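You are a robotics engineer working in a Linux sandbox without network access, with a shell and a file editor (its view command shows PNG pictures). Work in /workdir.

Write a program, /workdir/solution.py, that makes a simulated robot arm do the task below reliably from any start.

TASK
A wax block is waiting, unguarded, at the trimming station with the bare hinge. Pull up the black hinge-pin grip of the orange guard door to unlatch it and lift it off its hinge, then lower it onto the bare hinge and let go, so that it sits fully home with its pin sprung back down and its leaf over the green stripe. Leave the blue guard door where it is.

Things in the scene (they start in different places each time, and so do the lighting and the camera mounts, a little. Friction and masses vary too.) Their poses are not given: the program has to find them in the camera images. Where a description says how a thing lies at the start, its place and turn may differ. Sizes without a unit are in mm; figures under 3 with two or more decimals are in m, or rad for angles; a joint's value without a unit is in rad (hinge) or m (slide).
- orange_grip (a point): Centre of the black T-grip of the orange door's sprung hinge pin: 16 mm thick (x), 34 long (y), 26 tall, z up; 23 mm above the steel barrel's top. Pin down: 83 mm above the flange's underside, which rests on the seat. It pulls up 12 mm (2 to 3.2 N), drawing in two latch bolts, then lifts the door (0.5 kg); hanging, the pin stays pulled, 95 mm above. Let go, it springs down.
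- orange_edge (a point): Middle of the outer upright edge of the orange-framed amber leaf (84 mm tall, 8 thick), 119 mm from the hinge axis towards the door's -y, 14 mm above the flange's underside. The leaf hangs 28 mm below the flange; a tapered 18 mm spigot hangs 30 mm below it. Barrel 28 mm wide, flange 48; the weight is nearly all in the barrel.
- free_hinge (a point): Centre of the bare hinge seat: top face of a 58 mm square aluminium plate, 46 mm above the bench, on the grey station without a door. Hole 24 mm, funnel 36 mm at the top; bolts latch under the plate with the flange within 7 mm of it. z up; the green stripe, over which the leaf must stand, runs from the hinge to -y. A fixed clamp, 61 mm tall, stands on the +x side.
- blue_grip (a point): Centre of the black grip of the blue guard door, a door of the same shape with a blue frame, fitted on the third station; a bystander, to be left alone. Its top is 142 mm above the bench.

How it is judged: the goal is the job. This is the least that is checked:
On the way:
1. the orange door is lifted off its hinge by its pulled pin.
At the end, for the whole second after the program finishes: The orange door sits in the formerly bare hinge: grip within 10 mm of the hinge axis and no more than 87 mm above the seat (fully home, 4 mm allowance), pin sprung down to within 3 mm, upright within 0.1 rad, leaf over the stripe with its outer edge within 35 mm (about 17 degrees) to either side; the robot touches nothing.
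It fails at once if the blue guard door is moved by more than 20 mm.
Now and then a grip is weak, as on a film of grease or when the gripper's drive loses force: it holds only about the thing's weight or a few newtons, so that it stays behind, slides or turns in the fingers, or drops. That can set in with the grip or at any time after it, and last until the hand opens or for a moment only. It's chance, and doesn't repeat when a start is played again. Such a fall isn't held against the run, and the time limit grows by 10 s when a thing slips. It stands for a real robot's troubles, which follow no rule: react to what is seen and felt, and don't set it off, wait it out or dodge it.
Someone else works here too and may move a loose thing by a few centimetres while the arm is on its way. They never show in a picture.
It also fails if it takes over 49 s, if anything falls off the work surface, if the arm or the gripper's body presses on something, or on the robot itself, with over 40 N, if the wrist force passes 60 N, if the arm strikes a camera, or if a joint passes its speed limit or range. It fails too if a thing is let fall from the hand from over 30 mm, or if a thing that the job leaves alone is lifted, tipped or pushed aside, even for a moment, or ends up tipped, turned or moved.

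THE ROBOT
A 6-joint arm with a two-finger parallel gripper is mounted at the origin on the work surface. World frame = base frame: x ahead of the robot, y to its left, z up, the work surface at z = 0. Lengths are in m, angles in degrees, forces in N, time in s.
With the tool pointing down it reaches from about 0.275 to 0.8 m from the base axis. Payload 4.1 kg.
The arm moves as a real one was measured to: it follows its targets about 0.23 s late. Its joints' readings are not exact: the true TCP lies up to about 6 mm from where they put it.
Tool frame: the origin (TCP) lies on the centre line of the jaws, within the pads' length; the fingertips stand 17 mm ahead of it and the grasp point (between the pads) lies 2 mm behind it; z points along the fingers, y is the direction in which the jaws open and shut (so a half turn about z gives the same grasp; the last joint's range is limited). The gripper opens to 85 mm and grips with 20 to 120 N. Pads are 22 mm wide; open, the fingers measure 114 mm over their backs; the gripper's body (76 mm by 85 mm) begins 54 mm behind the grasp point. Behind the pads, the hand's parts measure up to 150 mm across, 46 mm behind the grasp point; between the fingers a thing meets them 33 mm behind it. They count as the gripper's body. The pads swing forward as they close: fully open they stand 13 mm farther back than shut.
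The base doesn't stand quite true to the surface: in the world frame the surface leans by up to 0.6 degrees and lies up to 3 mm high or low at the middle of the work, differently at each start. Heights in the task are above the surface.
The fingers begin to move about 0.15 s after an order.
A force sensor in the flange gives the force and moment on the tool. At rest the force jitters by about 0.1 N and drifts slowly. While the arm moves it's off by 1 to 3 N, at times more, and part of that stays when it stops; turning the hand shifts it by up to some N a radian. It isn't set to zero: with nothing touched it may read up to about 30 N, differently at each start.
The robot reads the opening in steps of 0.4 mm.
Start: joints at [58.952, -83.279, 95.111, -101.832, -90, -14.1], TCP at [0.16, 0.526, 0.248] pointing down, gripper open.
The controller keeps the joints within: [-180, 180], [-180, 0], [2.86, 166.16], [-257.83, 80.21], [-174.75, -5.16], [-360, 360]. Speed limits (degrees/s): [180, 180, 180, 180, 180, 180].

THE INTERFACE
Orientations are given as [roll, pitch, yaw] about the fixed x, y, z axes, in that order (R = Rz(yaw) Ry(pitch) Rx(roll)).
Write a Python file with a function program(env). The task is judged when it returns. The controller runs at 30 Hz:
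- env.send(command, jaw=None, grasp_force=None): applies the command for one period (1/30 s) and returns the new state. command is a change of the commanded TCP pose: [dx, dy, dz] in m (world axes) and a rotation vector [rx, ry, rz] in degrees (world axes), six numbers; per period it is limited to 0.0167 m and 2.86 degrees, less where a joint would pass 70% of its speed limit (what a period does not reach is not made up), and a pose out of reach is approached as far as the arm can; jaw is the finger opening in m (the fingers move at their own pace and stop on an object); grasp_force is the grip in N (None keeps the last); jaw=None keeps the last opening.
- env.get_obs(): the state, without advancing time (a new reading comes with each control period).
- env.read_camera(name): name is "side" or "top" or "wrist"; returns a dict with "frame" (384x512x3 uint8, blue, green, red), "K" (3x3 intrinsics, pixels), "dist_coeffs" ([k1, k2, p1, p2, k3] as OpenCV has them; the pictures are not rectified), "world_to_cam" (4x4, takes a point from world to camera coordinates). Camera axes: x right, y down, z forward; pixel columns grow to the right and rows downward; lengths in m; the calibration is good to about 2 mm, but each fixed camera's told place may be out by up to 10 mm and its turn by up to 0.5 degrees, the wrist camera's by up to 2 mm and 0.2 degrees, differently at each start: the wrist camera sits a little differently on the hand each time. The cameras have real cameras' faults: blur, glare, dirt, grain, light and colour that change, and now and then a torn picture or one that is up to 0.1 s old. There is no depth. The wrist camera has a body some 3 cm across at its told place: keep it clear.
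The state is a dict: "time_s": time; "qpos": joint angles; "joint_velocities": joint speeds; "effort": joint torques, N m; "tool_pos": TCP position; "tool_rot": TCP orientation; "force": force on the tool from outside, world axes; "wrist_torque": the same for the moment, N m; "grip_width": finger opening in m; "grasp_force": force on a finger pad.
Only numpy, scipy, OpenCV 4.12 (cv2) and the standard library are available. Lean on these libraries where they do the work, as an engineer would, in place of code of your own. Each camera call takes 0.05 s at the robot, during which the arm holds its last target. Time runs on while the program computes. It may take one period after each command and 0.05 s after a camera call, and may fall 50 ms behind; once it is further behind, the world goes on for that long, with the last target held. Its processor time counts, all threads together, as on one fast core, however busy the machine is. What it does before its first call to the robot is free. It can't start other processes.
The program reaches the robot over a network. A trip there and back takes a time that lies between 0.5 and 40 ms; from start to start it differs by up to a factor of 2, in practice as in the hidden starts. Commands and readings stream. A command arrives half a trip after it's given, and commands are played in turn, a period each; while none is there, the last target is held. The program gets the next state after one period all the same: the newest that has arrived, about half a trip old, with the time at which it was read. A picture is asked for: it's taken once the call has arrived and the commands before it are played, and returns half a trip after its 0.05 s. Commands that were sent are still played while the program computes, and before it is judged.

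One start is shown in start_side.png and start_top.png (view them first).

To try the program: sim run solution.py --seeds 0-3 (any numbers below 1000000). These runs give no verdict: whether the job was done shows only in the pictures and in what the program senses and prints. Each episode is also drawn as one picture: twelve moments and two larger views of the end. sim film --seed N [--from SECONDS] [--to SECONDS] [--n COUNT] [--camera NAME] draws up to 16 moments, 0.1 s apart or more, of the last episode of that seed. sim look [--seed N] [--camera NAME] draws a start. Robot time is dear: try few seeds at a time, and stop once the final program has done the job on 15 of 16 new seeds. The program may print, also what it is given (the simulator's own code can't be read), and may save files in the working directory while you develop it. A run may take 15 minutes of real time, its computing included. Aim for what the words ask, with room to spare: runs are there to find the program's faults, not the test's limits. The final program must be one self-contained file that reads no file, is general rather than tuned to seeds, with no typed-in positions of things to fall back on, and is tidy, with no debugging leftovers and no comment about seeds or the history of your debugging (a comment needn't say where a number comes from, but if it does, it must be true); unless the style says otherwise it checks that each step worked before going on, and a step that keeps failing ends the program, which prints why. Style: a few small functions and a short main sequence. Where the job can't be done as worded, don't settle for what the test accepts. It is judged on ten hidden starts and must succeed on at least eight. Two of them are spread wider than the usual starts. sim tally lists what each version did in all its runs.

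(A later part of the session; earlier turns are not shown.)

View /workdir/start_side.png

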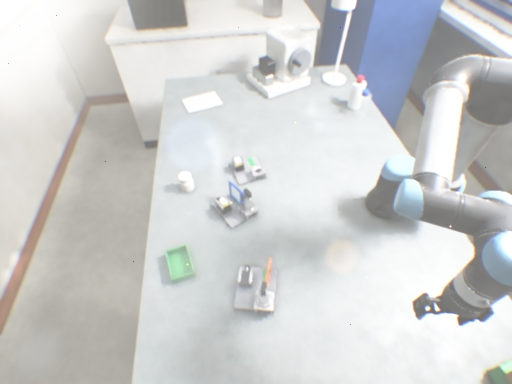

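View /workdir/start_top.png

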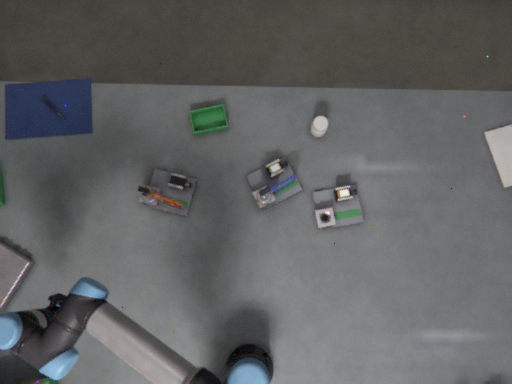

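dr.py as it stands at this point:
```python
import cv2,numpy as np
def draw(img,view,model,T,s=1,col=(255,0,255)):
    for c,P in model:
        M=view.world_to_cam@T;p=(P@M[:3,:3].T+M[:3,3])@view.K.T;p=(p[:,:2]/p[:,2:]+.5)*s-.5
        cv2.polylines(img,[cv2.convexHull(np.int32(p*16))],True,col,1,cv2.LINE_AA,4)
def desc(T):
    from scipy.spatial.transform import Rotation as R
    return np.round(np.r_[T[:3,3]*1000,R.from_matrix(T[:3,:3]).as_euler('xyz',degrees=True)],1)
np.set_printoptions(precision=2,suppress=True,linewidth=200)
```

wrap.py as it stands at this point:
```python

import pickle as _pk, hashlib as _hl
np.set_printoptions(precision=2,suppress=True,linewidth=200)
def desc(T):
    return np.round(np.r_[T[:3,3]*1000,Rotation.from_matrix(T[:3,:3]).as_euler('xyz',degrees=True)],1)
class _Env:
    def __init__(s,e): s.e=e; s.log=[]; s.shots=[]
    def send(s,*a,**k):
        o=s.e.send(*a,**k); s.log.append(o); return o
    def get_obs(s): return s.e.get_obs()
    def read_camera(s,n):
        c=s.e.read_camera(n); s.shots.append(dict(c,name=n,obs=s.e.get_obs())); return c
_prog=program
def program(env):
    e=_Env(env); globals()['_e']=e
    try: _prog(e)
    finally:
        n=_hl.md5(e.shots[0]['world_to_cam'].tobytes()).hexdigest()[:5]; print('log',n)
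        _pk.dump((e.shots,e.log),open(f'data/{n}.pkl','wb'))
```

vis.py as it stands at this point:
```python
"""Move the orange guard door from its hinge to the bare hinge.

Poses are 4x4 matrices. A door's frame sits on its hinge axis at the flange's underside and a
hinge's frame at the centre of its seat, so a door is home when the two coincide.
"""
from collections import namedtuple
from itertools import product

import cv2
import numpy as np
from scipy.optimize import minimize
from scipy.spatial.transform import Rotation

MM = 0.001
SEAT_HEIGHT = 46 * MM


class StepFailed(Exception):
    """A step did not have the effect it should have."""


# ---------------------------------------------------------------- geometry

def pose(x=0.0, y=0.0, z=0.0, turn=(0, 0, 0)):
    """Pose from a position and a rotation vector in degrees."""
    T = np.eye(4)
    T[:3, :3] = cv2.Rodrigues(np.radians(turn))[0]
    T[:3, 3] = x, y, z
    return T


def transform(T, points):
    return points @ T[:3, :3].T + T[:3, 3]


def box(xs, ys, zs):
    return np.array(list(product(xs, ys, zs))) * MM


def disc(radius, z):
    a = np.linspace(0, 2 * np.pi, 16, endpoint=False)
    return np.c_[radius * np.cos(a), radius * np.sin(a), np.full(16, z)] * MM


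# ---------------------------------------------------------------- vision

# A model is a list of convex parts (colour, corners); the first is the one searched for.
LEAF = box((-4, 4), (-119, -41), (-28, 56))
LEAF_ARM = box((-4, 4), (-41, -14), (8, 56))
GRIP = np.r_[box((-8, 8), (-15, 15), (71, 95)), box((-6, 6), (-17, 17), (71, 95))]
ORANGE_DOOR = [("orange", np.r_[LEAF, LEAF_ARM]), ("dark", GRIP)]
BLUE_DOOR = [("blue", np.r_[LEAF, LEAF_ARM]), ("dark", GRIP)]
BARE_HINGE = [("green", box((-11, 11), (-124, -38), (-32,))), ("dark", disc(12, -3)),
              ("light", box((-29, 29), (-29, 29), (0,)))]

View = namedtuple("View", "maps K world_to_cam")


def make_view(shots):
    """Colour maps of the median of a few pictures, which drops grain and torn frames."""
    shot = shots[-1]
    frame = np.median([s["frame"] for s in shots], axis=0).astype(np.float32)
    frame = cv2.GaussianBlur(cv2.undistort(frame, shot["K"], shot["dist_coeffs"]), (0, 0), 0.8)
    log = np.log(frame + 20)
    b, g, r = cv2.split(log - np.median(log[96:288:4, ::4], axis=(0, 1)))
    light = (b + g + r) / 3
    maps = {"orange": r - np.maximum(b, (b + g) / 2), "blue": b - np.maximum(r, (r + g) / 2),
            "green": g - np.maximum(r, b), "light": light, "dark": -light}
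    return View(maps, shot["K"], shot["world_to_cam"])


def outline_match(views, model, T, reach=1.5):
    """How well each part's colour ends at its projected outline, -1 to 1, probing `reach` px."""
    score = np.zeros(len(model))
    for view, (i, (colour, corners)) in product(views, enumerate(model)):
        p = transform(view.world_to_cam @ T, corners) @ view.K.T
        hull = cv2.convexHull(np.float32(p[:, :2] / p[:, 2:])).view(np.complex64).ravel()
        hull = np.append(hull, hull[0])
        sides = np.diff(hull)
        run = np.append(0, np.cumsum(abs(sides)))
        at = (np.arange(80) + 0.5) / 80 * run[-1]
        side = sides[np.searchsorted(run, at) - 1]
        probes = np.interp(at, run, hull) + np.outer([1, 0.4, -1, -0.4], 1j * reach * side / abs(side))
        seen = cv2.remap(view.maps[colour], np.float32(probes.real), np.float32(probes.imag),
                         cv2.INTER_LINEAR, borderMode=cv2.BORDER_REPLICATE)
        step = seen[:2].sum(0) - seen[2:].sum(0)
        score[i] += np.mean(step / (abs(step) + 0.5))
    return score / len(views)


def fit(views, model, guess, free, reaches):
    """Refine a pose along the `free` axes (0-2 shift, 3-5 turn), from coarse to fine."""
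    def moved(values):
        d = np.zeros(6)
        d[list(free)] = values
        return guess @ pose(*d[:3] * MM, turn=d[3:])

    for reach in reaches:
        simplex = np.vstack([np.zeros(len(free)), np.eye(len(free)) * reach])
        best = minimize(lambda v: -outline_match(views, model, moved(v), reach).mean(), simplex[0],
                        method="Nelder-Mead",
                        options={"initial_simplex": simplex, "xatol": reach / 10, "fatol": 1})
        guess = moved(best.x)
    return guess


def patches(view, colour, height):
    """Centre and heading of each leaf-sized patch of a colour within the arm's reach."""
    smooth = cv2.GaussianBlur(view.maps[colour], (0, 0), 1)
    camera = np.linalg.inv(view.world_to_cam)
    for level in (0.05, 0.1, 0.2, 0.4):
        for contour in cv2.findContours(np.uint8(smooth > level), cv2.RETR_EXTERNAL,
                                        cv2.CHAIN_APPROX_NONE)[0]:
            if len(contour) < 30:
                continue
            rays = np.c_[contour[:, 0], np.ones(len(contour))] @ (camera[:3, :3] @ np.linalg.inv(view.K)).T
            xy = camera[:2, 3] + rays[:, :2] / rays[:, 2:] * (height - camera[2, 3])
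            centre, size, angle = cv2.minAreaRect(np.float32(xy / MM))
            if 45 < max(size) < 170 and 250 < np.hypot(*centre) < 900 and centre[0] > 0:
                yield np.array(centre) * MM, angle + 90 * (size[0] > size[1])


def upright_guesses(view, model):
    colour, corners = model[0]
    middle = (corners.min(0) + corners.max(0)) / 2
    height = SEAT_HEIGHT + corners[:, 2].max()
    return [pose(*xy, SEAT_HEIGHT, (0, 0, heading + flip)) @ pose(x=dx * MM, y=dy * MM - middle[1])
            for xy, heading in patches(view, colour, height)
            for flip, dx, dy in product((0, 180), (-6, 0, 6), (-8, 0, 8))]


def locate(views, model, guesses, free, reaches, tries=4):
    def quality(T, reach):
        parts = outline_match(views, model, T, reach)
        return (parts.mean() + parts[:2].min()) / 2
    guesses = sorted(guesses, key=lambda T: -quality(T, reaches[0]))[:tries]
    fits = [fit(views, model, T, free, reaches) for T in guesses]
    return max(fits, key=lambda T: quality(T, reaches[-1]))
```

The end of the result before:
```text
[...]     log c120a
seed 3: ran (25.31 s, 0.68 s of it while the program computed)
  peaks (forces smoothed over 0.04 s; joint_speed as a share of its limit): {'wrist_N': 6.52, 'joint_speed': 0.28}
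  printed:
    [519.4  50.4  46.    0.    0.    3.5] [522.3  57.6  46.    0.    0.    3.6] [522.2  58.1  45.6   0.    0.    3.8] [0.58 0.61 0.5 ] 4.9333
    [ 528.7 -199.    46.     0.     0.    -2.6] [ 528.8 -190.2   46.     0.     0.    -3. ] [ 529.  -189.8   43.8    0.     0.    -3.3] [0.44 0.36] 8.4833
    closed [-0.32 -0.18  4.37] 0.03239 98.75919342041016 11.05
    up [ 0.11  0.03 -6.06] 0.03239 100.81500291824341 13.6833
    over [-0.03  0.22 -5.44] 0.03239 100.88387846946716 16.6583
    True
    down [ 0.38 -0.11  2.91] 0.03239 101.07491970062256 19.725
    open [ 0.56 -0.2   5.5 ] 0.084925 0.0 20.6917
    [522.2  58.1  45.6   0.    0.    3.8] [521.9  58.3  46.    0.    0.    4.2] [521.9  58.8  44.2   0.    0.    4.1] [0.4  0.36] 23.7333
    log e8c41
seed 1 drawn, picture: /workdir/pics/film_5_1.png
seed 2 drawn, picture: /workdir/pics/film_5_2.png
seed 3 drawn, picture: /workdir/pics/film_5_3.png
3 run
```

```bash
cd /workdir; cat > sh.py <<'E'
import sys,pickle,cv2,numpy as np
ims=[]
for n in sys.argv[1:]:
    s,l=pickle.load(open(f'data/{n}.pkl','rb'))
    for i in range(3,len(s),3):
        im=np.median([x['frame'] for x in s[i:i+3]],axis=0).astype(np.uint8)
        cv2.putText(im,f"{n} {i//3} t={s[i]['obs']['time_s']:.1f}",(5,15),0,.5,(0,0,255));ims.append(im)
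while len(ims)%5: ims.append(ims[0]*0)
cv2.imwrite('m.png',cv2.resize(np.vstack([np.hstack(ims[i:i+5]) for i in range(0,len(ims),5)]),None,fx=.8,fy=.8,interpolation=cv2.INTER_AREA))
E
python3 sh.py 53a50 c120a e8c41
```

View /workdir/m.png

View /workdir/pics/film_5_1.png

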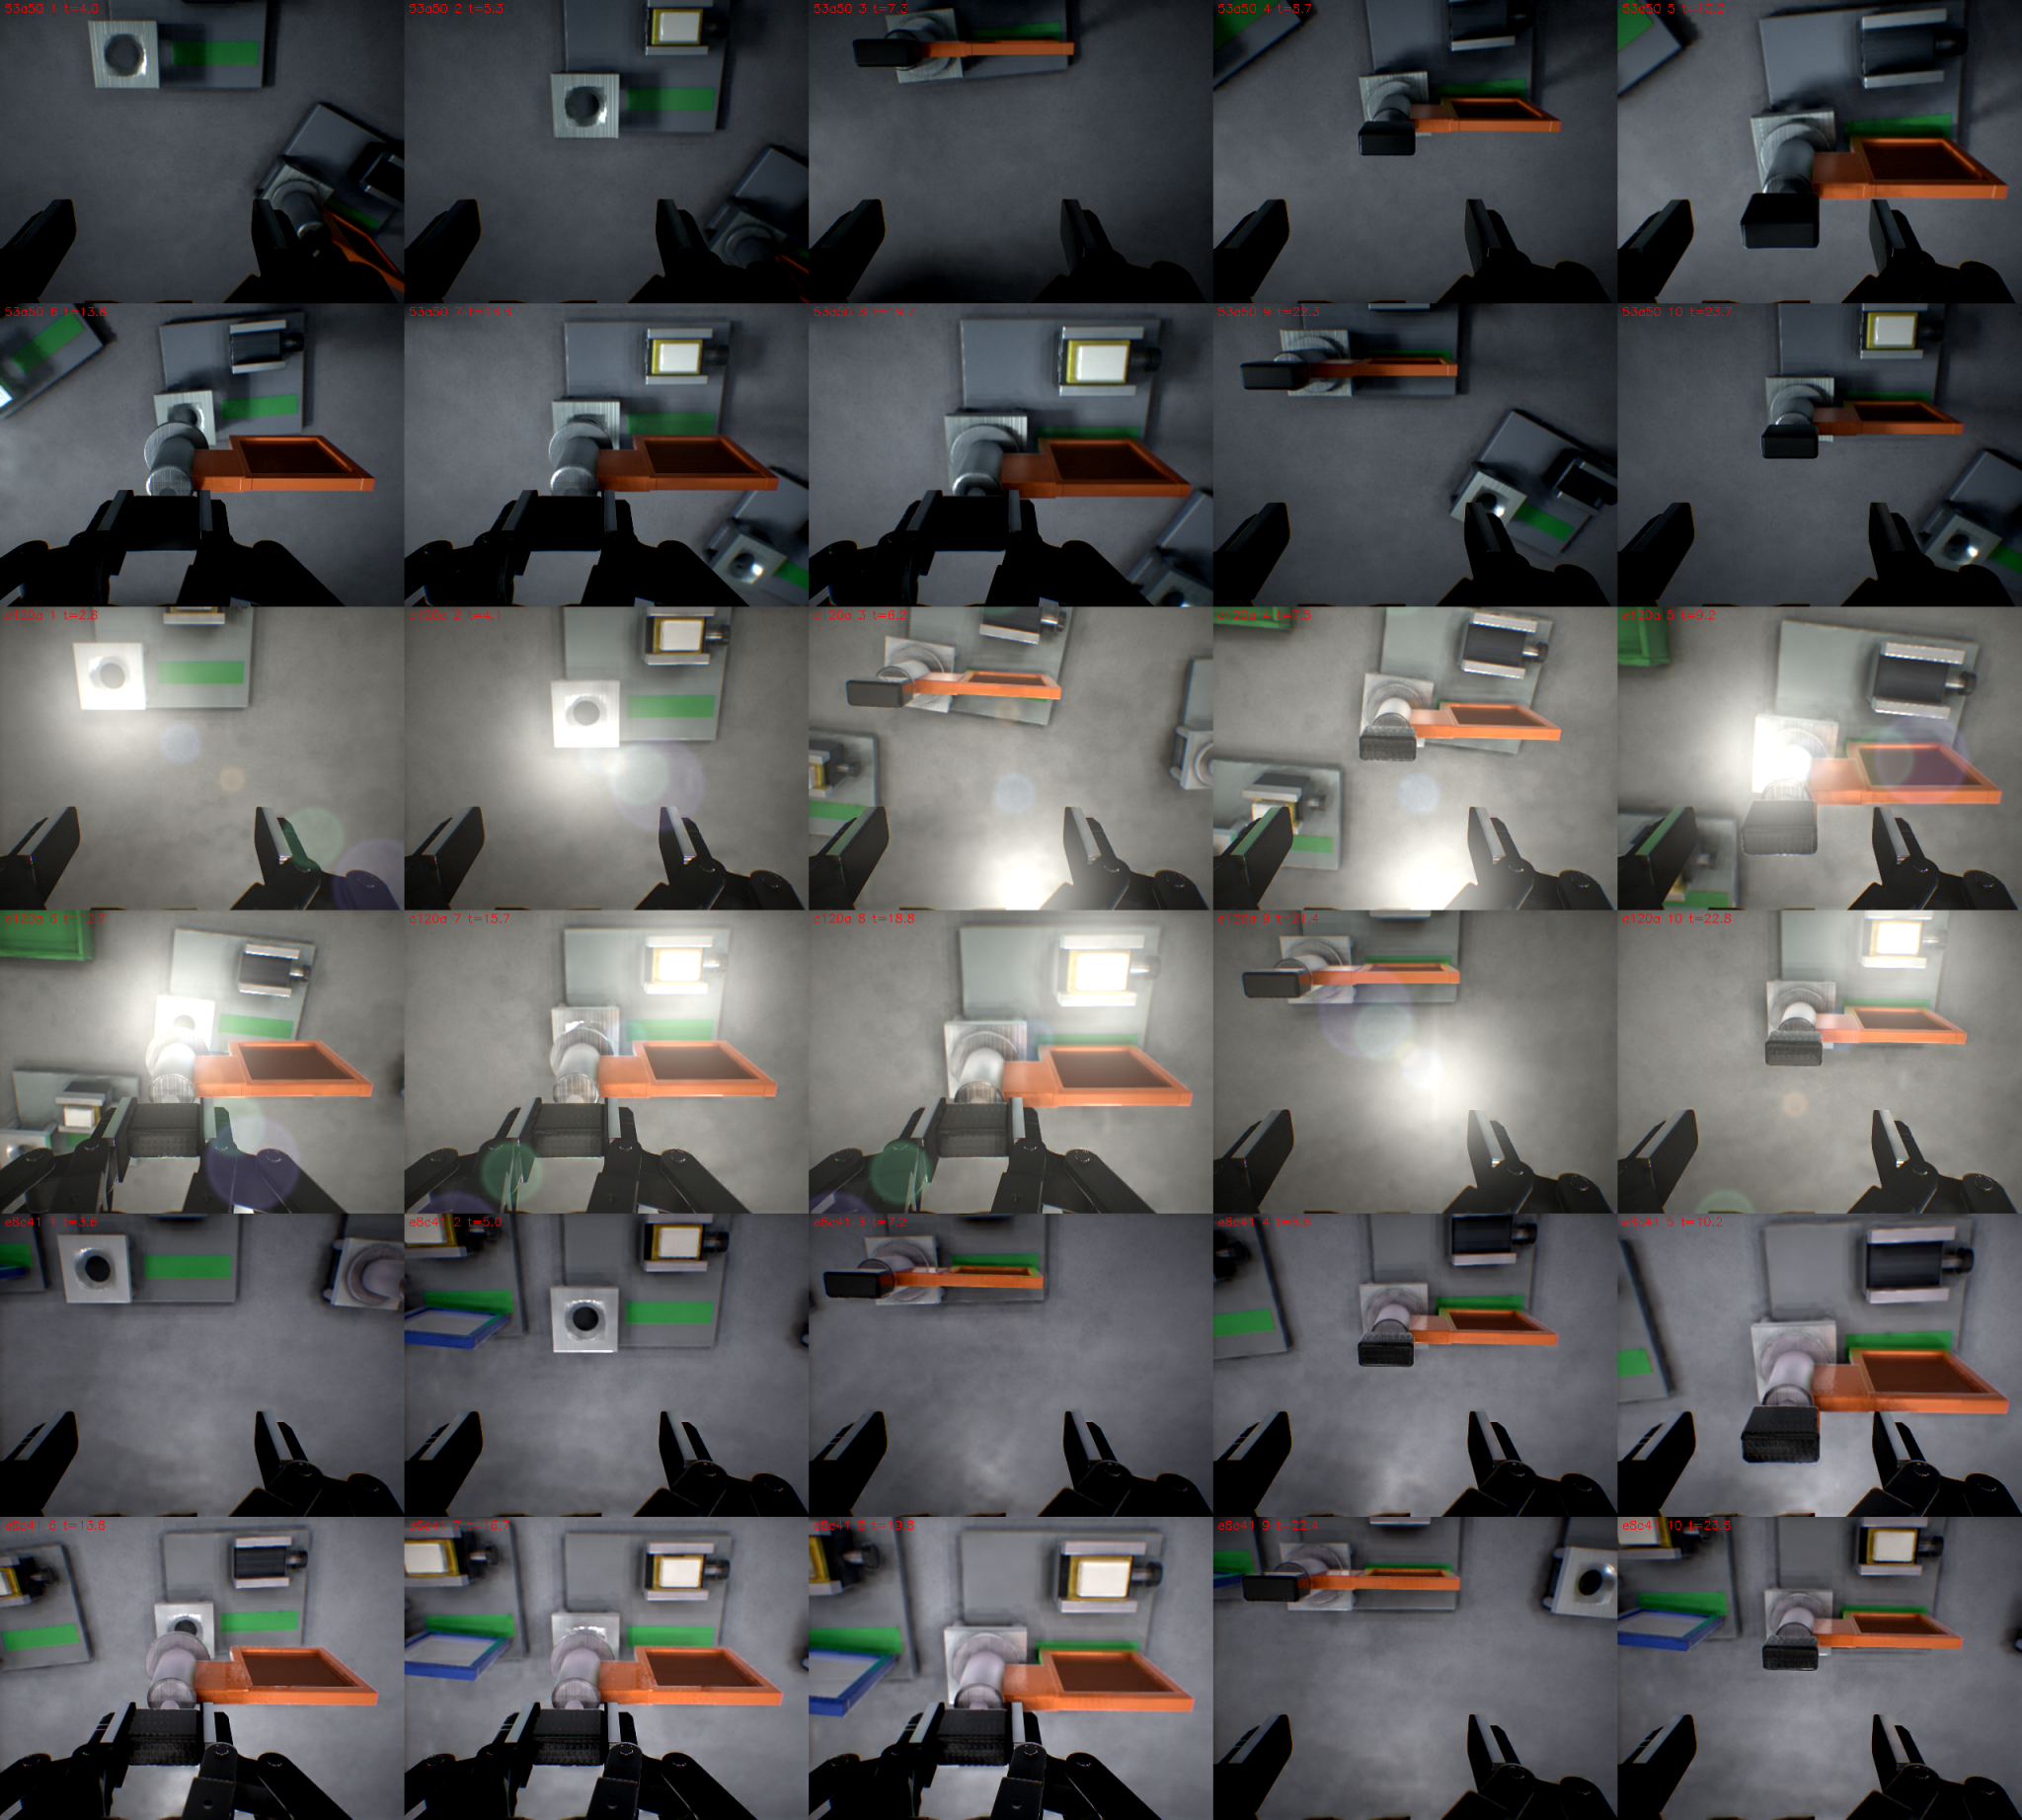

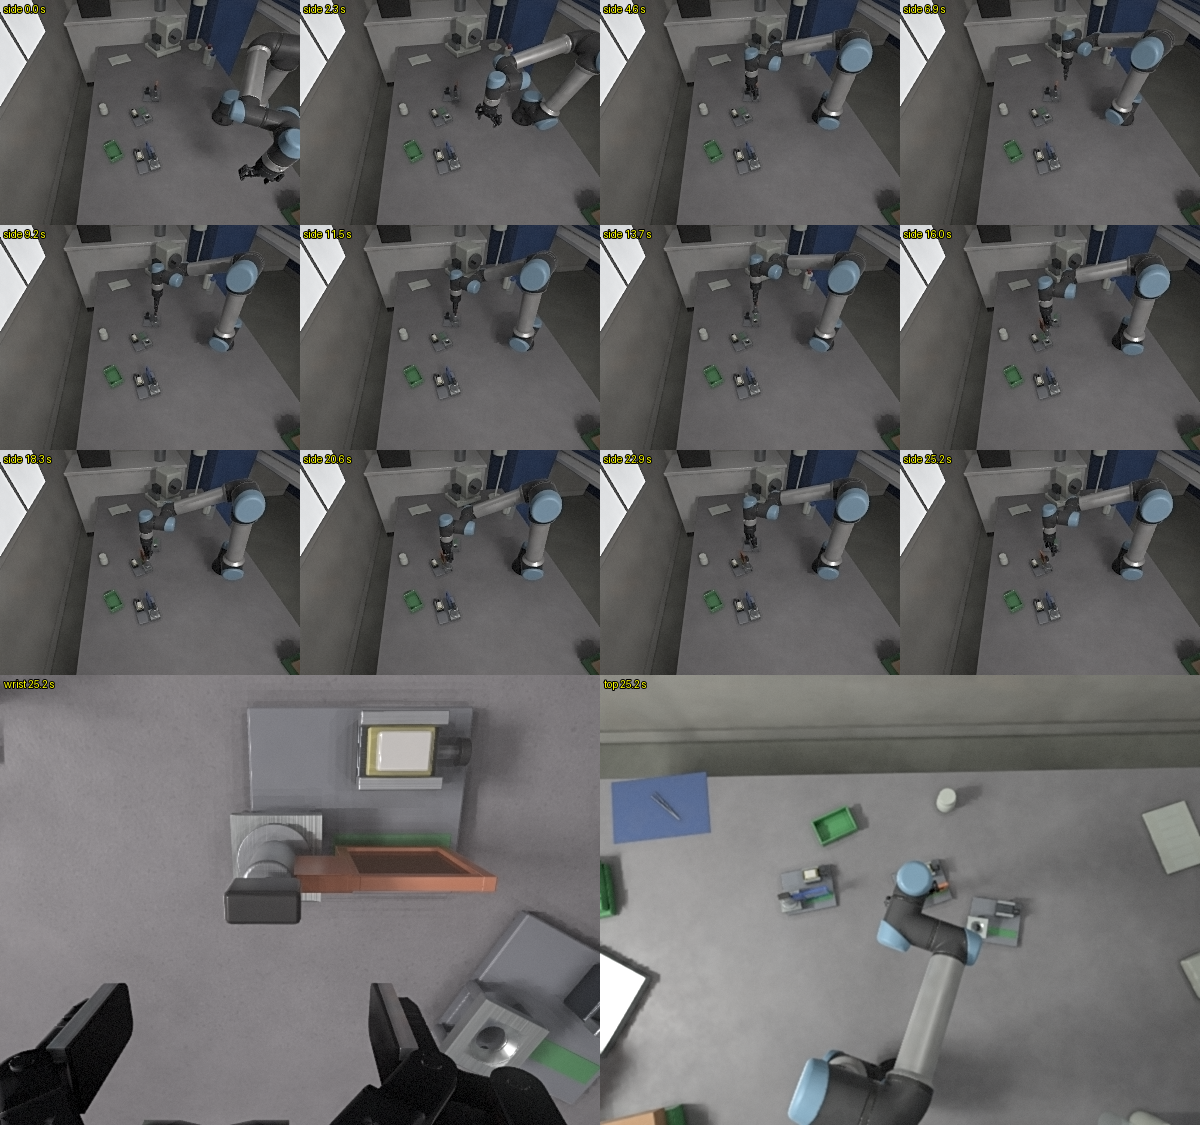

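```bash
cd /workdir; cat > t2.py <<'E'
from vis import *; from dr import *; import pickle,time
D=[];H=[];IH=[]
for n in ['53a50','c120a','e8c41']:
    s,l=pickle.load(open(f'data/{n}.pkl','rb'));V=[make_view(s[i:i+3]) for i in range(0,len(s),3)]
    H.append(V[1:3]);D+=[V[3:6],V[9:11]]
    for k in (6,7):
        o=s[3*k]['obs'];T=pose(*o['tool_pos'],Rotation.from_euler('xyz',o['tool_rot'],degrees=True).as_rotvec(degrees=True));IH.append((V[k],T,s[3*k]['frame']))
r=pickle.load(open('data/e2.pkl','rb'));H.append([make_view([r[i]]) for i in (8,9,11,12)]);D.append([make_view([r[i]]) for i in (2,3,5,6)])
def dm(p): return [("orange",box((-p[0],p[0]),(-119,p[1]),(p[2],p[3]))),("dark",np.r_[box((-p[4],p[4]),(-p[5]+2,p[5]-2),(p[6],p[7])),box((-p[4]+2,p[4]-2),(-p[5],p[5]),(p[6],p[7]))]),("orange",box((-p[8],p[8]),(p[1],-14),(p[9],p[10])))]
def hm(p): return [("green",box((-p[0],p[0]),(p[1],p[2]),(p[3],))),("dark",disc(p[4],p[5])),("light",box((-29,29),(-29,29),(0,)))]
for sets,mk,p in [(H,hm,[11,-124,-38,-32,12,-3]),(D,dm,[4,-41,-28,56,8,17,71,95,4,8,56])]:
    p=np.array(p,float);Ts=[locate(v,mk(p),upright_guesses(v[0],mk(p)),(0,1,2,5),(8,3,1.5)) for v in sets]
    for it in range(5):
        p=minimize(lambda p:-sum(outline_match(v,mk(p),T,2).mean() for v,T in zip(sets,Ts)),p,method='Nelder-Mead',options=dict(initial_simplex=np.vstack([p,p+np.eye(len(p))]),xatol=.05)).x
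        Ts=[fit(v,mk(p),T,(0,1,2,5),(3,2)) for v,T in zip(sets,Ts)];print(p)
    for v,T in zip(sets,Ts):print(desc(T),outline_match(v,mk(p),T), desc(fit(v,mk(p),T,range(6),(3,2))))
m=dm(p);ims=[]
for v,T,f in IH:
    G=T@np.linalg.inv(pose(z=.097,turn=(180,0,0)));mm=[m[0],("dark",m[1][1]+[0,0,.012]),m[2]]
    F=fit([v],mm,G,range(6),(6,3,2));F2=fit([v],mm[::2],G,range(6),(6,3,2));print(desc(np.linalg.inv(G)@F),outline_match([v],mm,F),desc(np.linalg.inv(G)@F2))
    f=cv2.resize(f,None,fx=2,fy=2);draw(f,v,mm,F,2);ims.append(f[250:700,250:])
cv2.imwrite('m.png',np.vstack([np.hstack(ims[i:i+2]) for i in range(0,6,2)]))
E
python3 t2.py
```

View /workdir/m.png

```text
[  10.77 -123.5   -38.74  -31.82   11.48   -6.45]
[  10.76 -123.28  -38.82  -32.34   11.43   -7.88]
[  10.77 -123.18  -38.77  -32.77   11.39   -8.49]
[  10.75 -123.3   -38.75  -33.34   11.39   -8.84]
[  10.77 -123.39  -38.75  -33.98   11.39   -9.3 ]
[536.3 -48.9  48.5   0.    0.   18. ] [0.59 0.19 0.58] [536.2 -48.8  48.   -0.4   0.8  18.2]
[545.9 303.4  52.2   0.    0.  -16.2] [0.37 0.28 0.31] [546.2 303.   53.2   1.1   1.  -16.1]
[522.3  58.2  47.9   0.    0.    3.8] [0.59 0.73 0.55] [522.2  58.1  47.9   0.1  -0.4   3.7]
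[ 587.7 -251.8   54.9    0.     0.   -19. ] [0.41 0.45 0.19] [ 587.6 -251.8   55.7    0.6   -0.7  -19.1]
[  4.47 -41.54 -28.6   56.21   7.03  16.74  72.84  95.28   4.97   7.35  55.49]
[  4.31 -41.91 -28.72  56.84   7.01  16.57  72.91  95.29   4.99   7.22  55.24]
[  4.31 -42.11 -28.52  56.99   7.02  16.58  72.98  95.26   5.02   7.11  55.21]
[  4.28 -42.57 -28.15  57.14   6.99  16.59  72.94  95.29   5.08   7.1   55.32]
[  4.29 -42.57 -28.16  57.14   6.99  16.59  72.94  95.29   5.08   7.1   55.32]
[ 450.3 -247.1   49.6    0.     0.   -15.1] [0.59 0.6  0.41] [ 449.8 -247.3   49.5   -0.3    0.3  -14.8]
[535.5 -47.6  47.6   0.    0.   18.1] [0.62 0.6  0.45] [535.8 -47.9  47.1  -0.3  -0.2  18.1]
[657.3  76.6  50.    0.    0.  -11.7] [0.44 0.37 0.22] [658.   77.   50.2   0.5  -0.5 -12. ]
[544.8 303.7  51.5   0.    0.  -15.4] [0.46 0.45 0.21] [546.4 304.5  52.    1.1  -0.9 -16.1]
[ 529.6 -190.4   46.5    0.     0.    -3.3] [0.52 0.61 0.3 ] [ 531.4 -190.6   46.2   -0.1   -1.3   -3.9]
[522.7  58.2  46.9   0.    0.    4. ] [0.53 0.57 0.28] [524.9  58.2  46.3  -0.2  -1.6   3.2]
[576.1  -4.3  52.    0.    0.    9.9] [0.35 0.47 0.1 ] [575.5  -3.2  52.6   0.9   0.3   9.9]
[-0.2  1.7  3.6  0.8  1.4 -0.1] [0.6  0.57 0.43] [-0.4  1.4  3.   0.4  1.5 -0. ]
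[-0.5  1.7  2.1  0.7  0.9  0.2] [0.58 0.51 0.42] [-0.9  1.4  1.8 -0.2  1.7  0.3]
[-0.3  1.7  1.5  1.6  0.6 -0.1] [0.42 0.42 0.25] [-1.5  1.2  0.1  0.7  0.5  0.8]
[-1.4  1.2  0.2  0.8  0.6  0.5] [0.37 0.4  0.35] [-1.3  1.2  0.1  0.5  0.3  0.8]
[ 3.4  1.1  7.4  1.1  0.6 -1.1] [0.47 0.54 0.39] [ 0.7 -0.3  2.  -1.1  1.1 -0.1]
[ 1.2  0.1  2.6  0.7 -0.  -0.4] [0.48 0.45 0.35] [ 1.  -0.4  1.8 -1.   0.5 -0.2]
```

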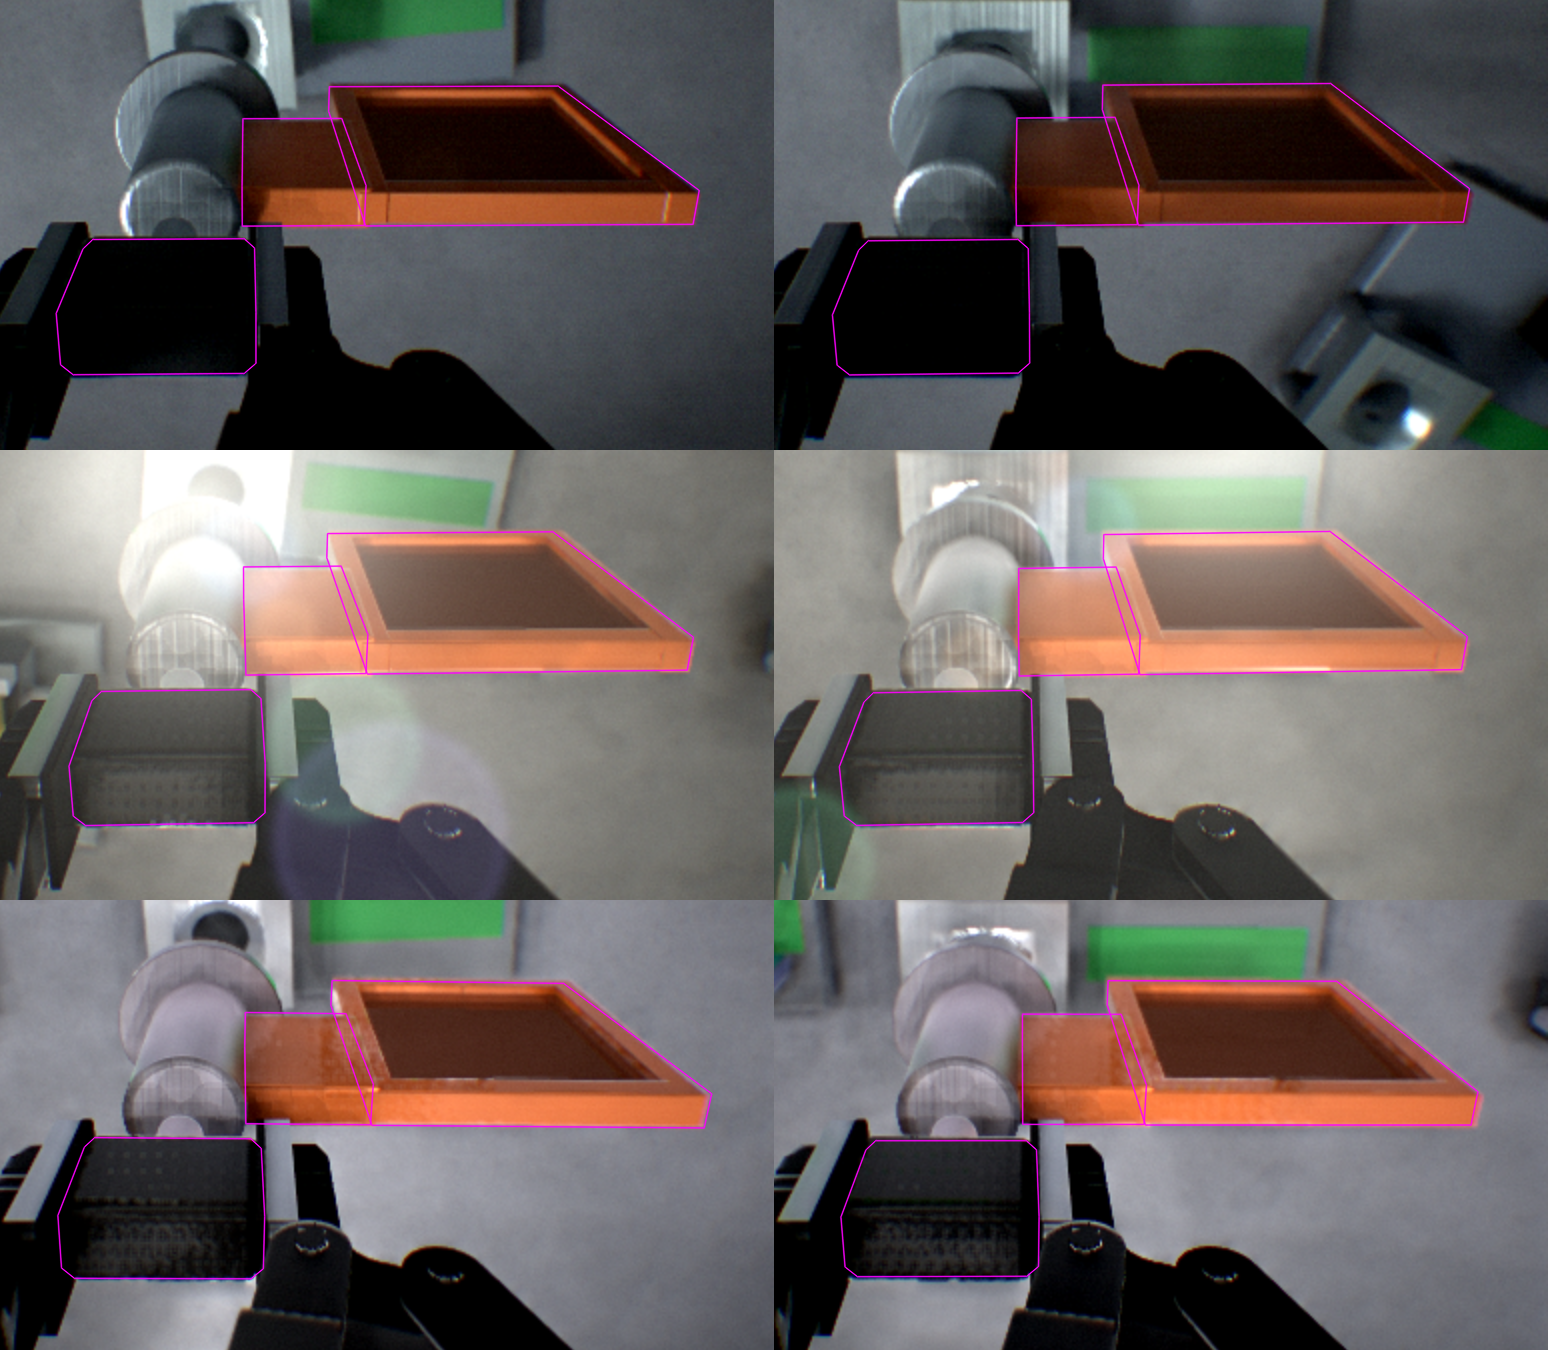

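```bash
cd /workdir; python3 - <<'E'
s=open('vis.py').read()
a=s.index('LEAF = box');b=s.index('View = namedtuple')
s=s[:a]+'''LEAF = box((-4.3, 4.3), (-119, -42.5), (-28, 56.5))
BRACKET = box((-5, 5), (-42.5, -14), (7, 55))
GRIP = np.r_[box((-7, 7), (-14.6, 14.6), (73, 95)), box((-5, 5), (-16.6, 16.6), (73, 95))]
ORANGE_DOOR = [("orange", LEAF), ("dark", GRIP), ("orange", BRACKET)]
HELD_DOOR = [("orange", LEAF), ("orange", BRACKET)]
BLUE_DOOR = [("blue", LEAF), ("dark", GRIP), ("blue", BRACKET)]
BARE_HINGE = [("green", box((-11, 11), (-123, -39), (-34,))), ("dark", disc(11.5, -9)),
              ("light", box((-29, 29), (-29, 29), (0,)))]

'''+s[b:]
s=s.replace('''    colour, corners = model[0]
''','''    colour = model[0][0]
    corners = np.vstack([part for c, part in model if c == colour])
''')
open('vis.py','w').write(s)
m=open('mot.py').read()
m=m[:m.index('def program')]+'''
def program(env):
    arm = Arm(env)
    top = arm.view("top")
    door, hinge, blue = (locate([top], m, upright_guesses(top, m), (0, 1, 5), (3, 1.5)) for m in (ORANGE_DOOR, BARE_HINGE, BLUE_DOOR))
    hinge = inspect(arm, BARE_HINGE, hinge)
    door = inspect(arm, ORANGE_DOOR, door)
    g = pose(z=0.083, turn=DOWN)
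    arm.move(door @ pose(z=0.04) @ g); arm.move(door @ g, 0.15); arm.settle()
    f0=arm.force()
    def pr(s): print(s, arm.force()-f0, arm.state['grip_width'], round(arm.state['grasp_force']),arm.state['time_s'])
    arm.jaws(0); pr('closed')
    arm.move(door @ pose(z=0.16) @ g,0.2)
    arm.move(hinge @ pose(z=0.16) @ g)
    arm.move(hinge @ pose(z=0.09) @ g); arm.settle(); pr('over'); v=arm.view('wrist')
    F=fit([v],HELD_DOOR,hinge@pose(z=.078),(0,1,2,4),(6,3,2));print('held',desc(np.linalg.inv(hinge@pose(z=.078))@F),outline_match([v],HELD_DOOR,F))
    F=fit([v],BARE_HINGE,hinge,(0,1,5),(6,3,2));print('hinge',desc(np.linalg.inv(hinge)@F),outline_match([v],BARE_HINGE,F))
    f0=arm.force()
    arm.move(hinge @ pose(z=0.006) @ g, 0.06, lambda: np.linalg.norm(arm.state['force']-f0)>12); arm.settle(); pr('down')
    arm.jaws(0.085); pr('open')
    arm.move(hinge @ pose(z=0.06) @ g)
    print('end',desc(np.linalg.inv(hinge)@inspect(arm, ORANGE_DOOR, hinge)))
'''
open('mot.py','w').write(m)
E
cat vis.py mot.py wrap.py > dev.py; sim run dev.py --seeds 10-17 | grep -v drawn
```

```text
seed 10: ran (22.8 s, 0.78 s of it while the program computed)
  peaks (forces smoothed over 0.04 s; joint_speed as a share of its limit): {'wrist_N': 6.39, 'joint_speed': 0.39}
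  printed:
    [ 457.4 -267.1   46.     0.     0.   -14.4] [ 460.6 -270.6   46.     0.     0.   -13.8] [ 460.9 -271.3   49.8    0.     0.   -13.9] [0.53 0.68 0.51] 5.9833
    [502.5 -71.1  46.    0.    0.  -18.6] [503.4 -70.4  46.    0.    0.  -16.7] [503.3 -71.8  49.5   0.    0.  -16.7] [0.57 0.54 0.36] 8.975
    closed [0.08 0.15 4.9 ] 0.03239 99 11.3417
    over [-0.15 -0.32 -5.12] 0.03239 102 14.6083
    held [-1.   2.  -0.5  0.   1.2  0. ] [0.43 0.38]
    hinge [ 0.6 -0.3  0.   0.   0.  -0.2] [0.51 0.37 0.28]
    down [-0.18  0.14  2.62] 0.03239 103 17.4
    open [ 0.02 -0.32  5.22] 0.084925 0 18.2
    [ 460.9 -271.3   49.8    0.     0.   -13.9] [ 460.5 -268.5   46.     0.     0.   -13.5] [ 460.6 -269.2   48.2    0.     0.   -13.6] [0.56 0.5  0.35] 21.2333
    end [-0.8  2.  -1.6  0.   0.   0.3]
    log bb867
seed 11: ran (25.55 s, 0.82 s of it while the program computed)
  peaks (forces smoothed over 0.04 s; joint_speed as a share of its limit): {'wrist_N': 5.56, 'joint_speed': 0.26}
  printed:
    [445.1 386.   46.    0.    0.  -18.7] [460.7 388.1  46.    0.    0.  -18.6] [460.7 388.5  46.    0.    0.  -18.6] [0.54 0.72 0.53] 4.1583
    [ 569.9 -309.2   46.     0.     0.   -10.6] [ 581.3 -309.    46.     0.     0.   -10.8] [ 581.4 -309.2   47.9    0.     0.   -10.7] [0.56 0.52 0.34] 9.5583
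    closed [-0.12  0.6   2.86] 0.03239 99 11.95
    over [-0.06  0.26 -4.75] 0.03239 102 17.3167
    held [-0.2 -0.2  0.2 -0.   0.4 -0. ] [0.44 0.41]
    hinge [ 1.  -0.2  0.   0.   0.  -0.5] [0.49 0.33 0.31]
    down [ 0.02 -0.17  1.93] 0.03239 102 20.125
    open [-0.08  0.16  4.71] 0.084925 0 20.925
    [460.7 388.5  46.    0.    0.  -18.6] [460.6 387.4  46.    0.    0.  -18.3] [460.5 387.8  45.2   0.    0.  -18.2] [0.51 0.57 0.3 ] 23.9833
    end [ 0.1 -0.8 -0.8  0.   0.   0.4]
    log 0c220
seed 12: ran (23.01 s, 0.83 s of it while the program computed)
  peaks (forces smoothed over 0.04 s; joint_speed as a share of its limit): {'wrist_N': 6.93, 'joint_speed': 0.3}
  printed:
    [ 618.4 -223.6   46.     0.     0.   -13. ] [ 620.1 -230.7   46.     0.     0.   -12.5] [ 620.4 -232.8   55.3    0.     0.   -12.7] [0.62 0.61 0.64] 6.0667
    [475.8 -63.6  46.    0.    0.  -14.8] [475.5 -69.3  46.    0.    0.  -13.6] [475.1 -70.8  50.9   0.    0.  -13.2] [0.58 0.58 0.32] 9.225
    closed [-1.05 -0.18  5.39] 0.03239 99 11.5917
    over [ 0.55  0.23 -4.92] 0.03239 102 14.825
    held [-0.3  1.2 -0.4 -0.   0.3  0. ] [0.56 0.46]
    hinge [ 1.1 -0.3  0.   0.   0.  -0.6] [0.61 0.3  0.44]
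    down [-0.19  0.44  1.6 ] 0.03239 102 17.5833
    open [-0.35  0.06  4.51] 0.084925 0 18.3833
    [ 620.4 -232.8   55.3    0.     0.   -12.7] [ 621.2 -229.    46.     0.     0.   -13.1] [ 620.6 -232.    53.9    0.     0.   -12.8] [0.58 0.53 0.35] 21.425
    end [-0.   0.8 -1.4  0.   0.  -0.2]
    log 7a6db
seed 13: ran (23.31 s, 0.78 s of it while the program computed)
  peaks (forces smoothed over 0.04 s; joint_speed as a share of its limit): {'wrist_N': 5.55, 'joint_speed': 0.34}
  printed:
    [ 559.2 -303.5   46.     0.     0.    -9.7] [ 550.1 -311.6   46.     0.     0.    -9.6] [ 550.6 -312.4   50.4    0.     0.    -9.5] [0.56 0.69 0.56] 6.1833
    [551.6 -48.4  46.    0.    0.  -20.5] [541.  -53.9  46.    0.    0.  -18.8] [541.1 -55.6  50.4   0.    0.  -18.9] [0.59 0.56 0.35] 9.3
    closed [-0.76  0.69  4.15] 0.03239 99 11.6417
    over [-1.38  0.15 -4.27] 0.03239 102 15.1083
    held [-1.5  0.2 -1.9 -0.   1.2  0. ] [0.51 0.4 ]
    hinge [ 0.8 -0.3  0.   0.   0.  -0.5] [0.53 0.32 0.36]
    down [-0.42 -0.18  1.68] 0.03239 102 17.9083
    open [-0.02 -0.49  4.79] 0.084925 0 18.7083
    [ 550.6 -312.4   50.4    0.     0.    -9.5] [ 550.1 -310.8   46.     0.     0.    -9.6] [ 550.2 -311.8   49.3    0.     0.    -9.6] [0.6  0.6  0.38] 21.75
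    end [-0.5  0.5 -1.1  0.   0.  -0.1]
    log 11d03
seed 14: ran (23.02 s, 0.83 s of it while the program computed)
  peaks (forces smoothed over 0.04 s; joint_speed as a share of its limit): {'wrist_N': 6.61, 'joint_speed': 0.26}
  printed:
    [618.4  66.7  46.    0.    0.   15.1] [622.8  56.4  46.    0.    0.   14.7] [623.6  56.4  50.8   0.    0.   14.5] [0.55 0.45 0.52] 5.2167
    [ 443.7 -165.4   46.     0.     0.    24.6] [ 441.3 -170.9   46.     0.     0.    25.9] [ 442.2 -171.6   49.3    0.     0.    25.6] [0.58 0.57 0.36] 8.875
    closed [-1.27  1.1   4.81] 0.03239 99 11.2583
    over [ 0.2   0.19 -5.49] 0.03239 102 14.825
    held [-0.5  0.7  0.3  0.   0.9  0. ] [0.47 0.4 ]
    hinge [ 0.3 -0.2  0.   0.   0.  -0.1] [0.54 0.28 0.34]
    down [-0.79  0.58  2.85] 0.03239 102 17.5917
    open [-0.44  0.26  5.27] 0.084925 0 18.3917
    [623.6  56.4  50.8   0.    0.   14.5] [621.9  58.3  46.    0.    0.   15. ] [623.   56.5  50.8   0.    0.   14.7] [0.5  0.58 0.28] 21.4333
    end [-0.6  0.3  0.   0.   0.   0.2]
    log 8b515
seed 15: ran (23.48 s, 0.72 s of it while the program computed)
  peaks (forces smoothed over 0.04 s; joint_speed as a share of its limit): {'wrist_N': 6.72, 'joint_speed': 0.24}
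  printed:
    [520.5 242.2  46.    0.    0.  -17.7] [527.6 238.2  46.    0.    0.  -18.3] [527.4 237.3  51.2   0.    0.  -18.1] [0.53 0.49 0.52] 4.175
    [ 505.4 -232.9   46.     0.     0.   -28.7] [ 508.9 -238.1   46.     0.     0.   -27.7] [ 509.  -238.    46.3    0.     0.   -27.5] [0.58 0.56 0.35] 8.5
    closed [-0.16  0.06  4.07] 0.03239 99 10.9083
    over [ 0.4   0.53 -6.08] 0.03239 102 15.3083
    held [-0.9  2.6 -0.6 -0.   0.8  0. ] [0.52 0.25]
    hinge [ 0.5 -0.   0.   0.   0.  -0.2] [0.49 0.27 0.3 ]
    down [-0.59  0.08  2.77] 0.03239 102 18.1
    open [-0.11 -0.07  5.69] 0.084925 0 18.9
    [527.4 237.3  51.2   0.    0.  -18.1] [527.8 241.2  46.    0.    0.  -17.1] [527.6 239.   50.9   0.    0.  -17.3] [0.52 0.56 0.27] 21.925
    end [-0.4  1.7 -0.3  0.   0.   0.8]
    log 26884
seed 16: ran (22.91 s, 0.78 s of it while the program computed)
  peaks (forces smoothed over 0.04 s; joint_speed as a share of its limit): {'wrist_N': 6.18, 'joint_speed': 0.36}
  printed:
    [ 601.4 -116.3   46.     0.     0.    -6. ] [ 607.3 -106.4   46.     0.     0.    -5.9] [ 608.1 -107.3   54.1    0.     0.    -6. ] [0.52 0.39 0.58] 5.725
    [439.4  70.6  46.    0.    0.   45.4] [441.2  79.9  46.    0.    0.   45.7] [443.   79.   52.2   0.    0.   45.7] [0.62 0.53 0.38] 8.975
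    closed [ 0.14 -0.4   4.85] 0.03239 99 11.3583
    over [-3.35  3.51 -5.07] 0.03239 102 14.725
    held [-0.9  1.2  1.  -0.   1.4  0. ] [0.48 0.35]
    hinge [ 0.3 -0.4  0.   0.   0.  -0.2] [0.51 0.35 0.34]
    down [-0.31  0.18  2.27] 0.03239 102 17.5167
    open [ 0.12 -0.05  4.94] 0.084925 0 18.3167
    [ 608.1 -107.3   54.1    0.     0.    -6. ] [ 606.4 -103.2   46.     0.     0.    -5.1] [ 607.3 -106.7   54.     0.     0.    -5.6] [0.52 0.54 0.27] 21.35
    end [-0.8  0.5 -0.1  0.   0.   0.3]
    log 2d6fe
seed 17: ran (24.57 s, 0.78 s of it while the program computed)
  peaks (forces smoothed over 0.04 s; joint_speed as a share of its limit): {'wrist_N': 6.53, 'joint_speed': 0.26}
  printed:
    [567.3 362.9  46.    0.    0.   -5.5] [583.7 355.2  46.    0.    0.   -5.4] [583.3 352.7  56.5   0.    0.   -5.1] [0.61 0.61 0.57] 4.0583
    [ 568.5 -248.7   46.     0.     0.    16.8] [ 582.3 -258.2   46.     0.     0.    17.7] [ 582.7 -259.1   50.7    0.     0.    17.8] [0.64 0.51 0.42] 9.1
    closed [ 0.33 -0.09  3.02] 0.03239 99 11.475
    over [ 1.2  -0.33 -5.41] 0.03239 102 16.4083
    held [-0.7  0.7 -0.5  0.   0.8 -0. ] [0.55 0.47]
    hinge [ 0.2 -0.2  0.   0.   0.  -0.1] [0.57 0.33 0.38]
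    down [-0.87 -0.28  2.1 ] 0.03239 103 19.175
    open [-0.45 -0.07  4.68] 0.084925 0 19.975
    [583.3 352.7  56.5   0.    0.   -5.1] [582.5 357.1  46.    0.    0.   -4.4] [583.3 352.7  55.3   0.    0.   -4.9] [0.59 0.55 0.37] 23.0
    end [-0.  -0.  -1.2  0.   0.   0.3]
    log 5b8ff
8 run
```

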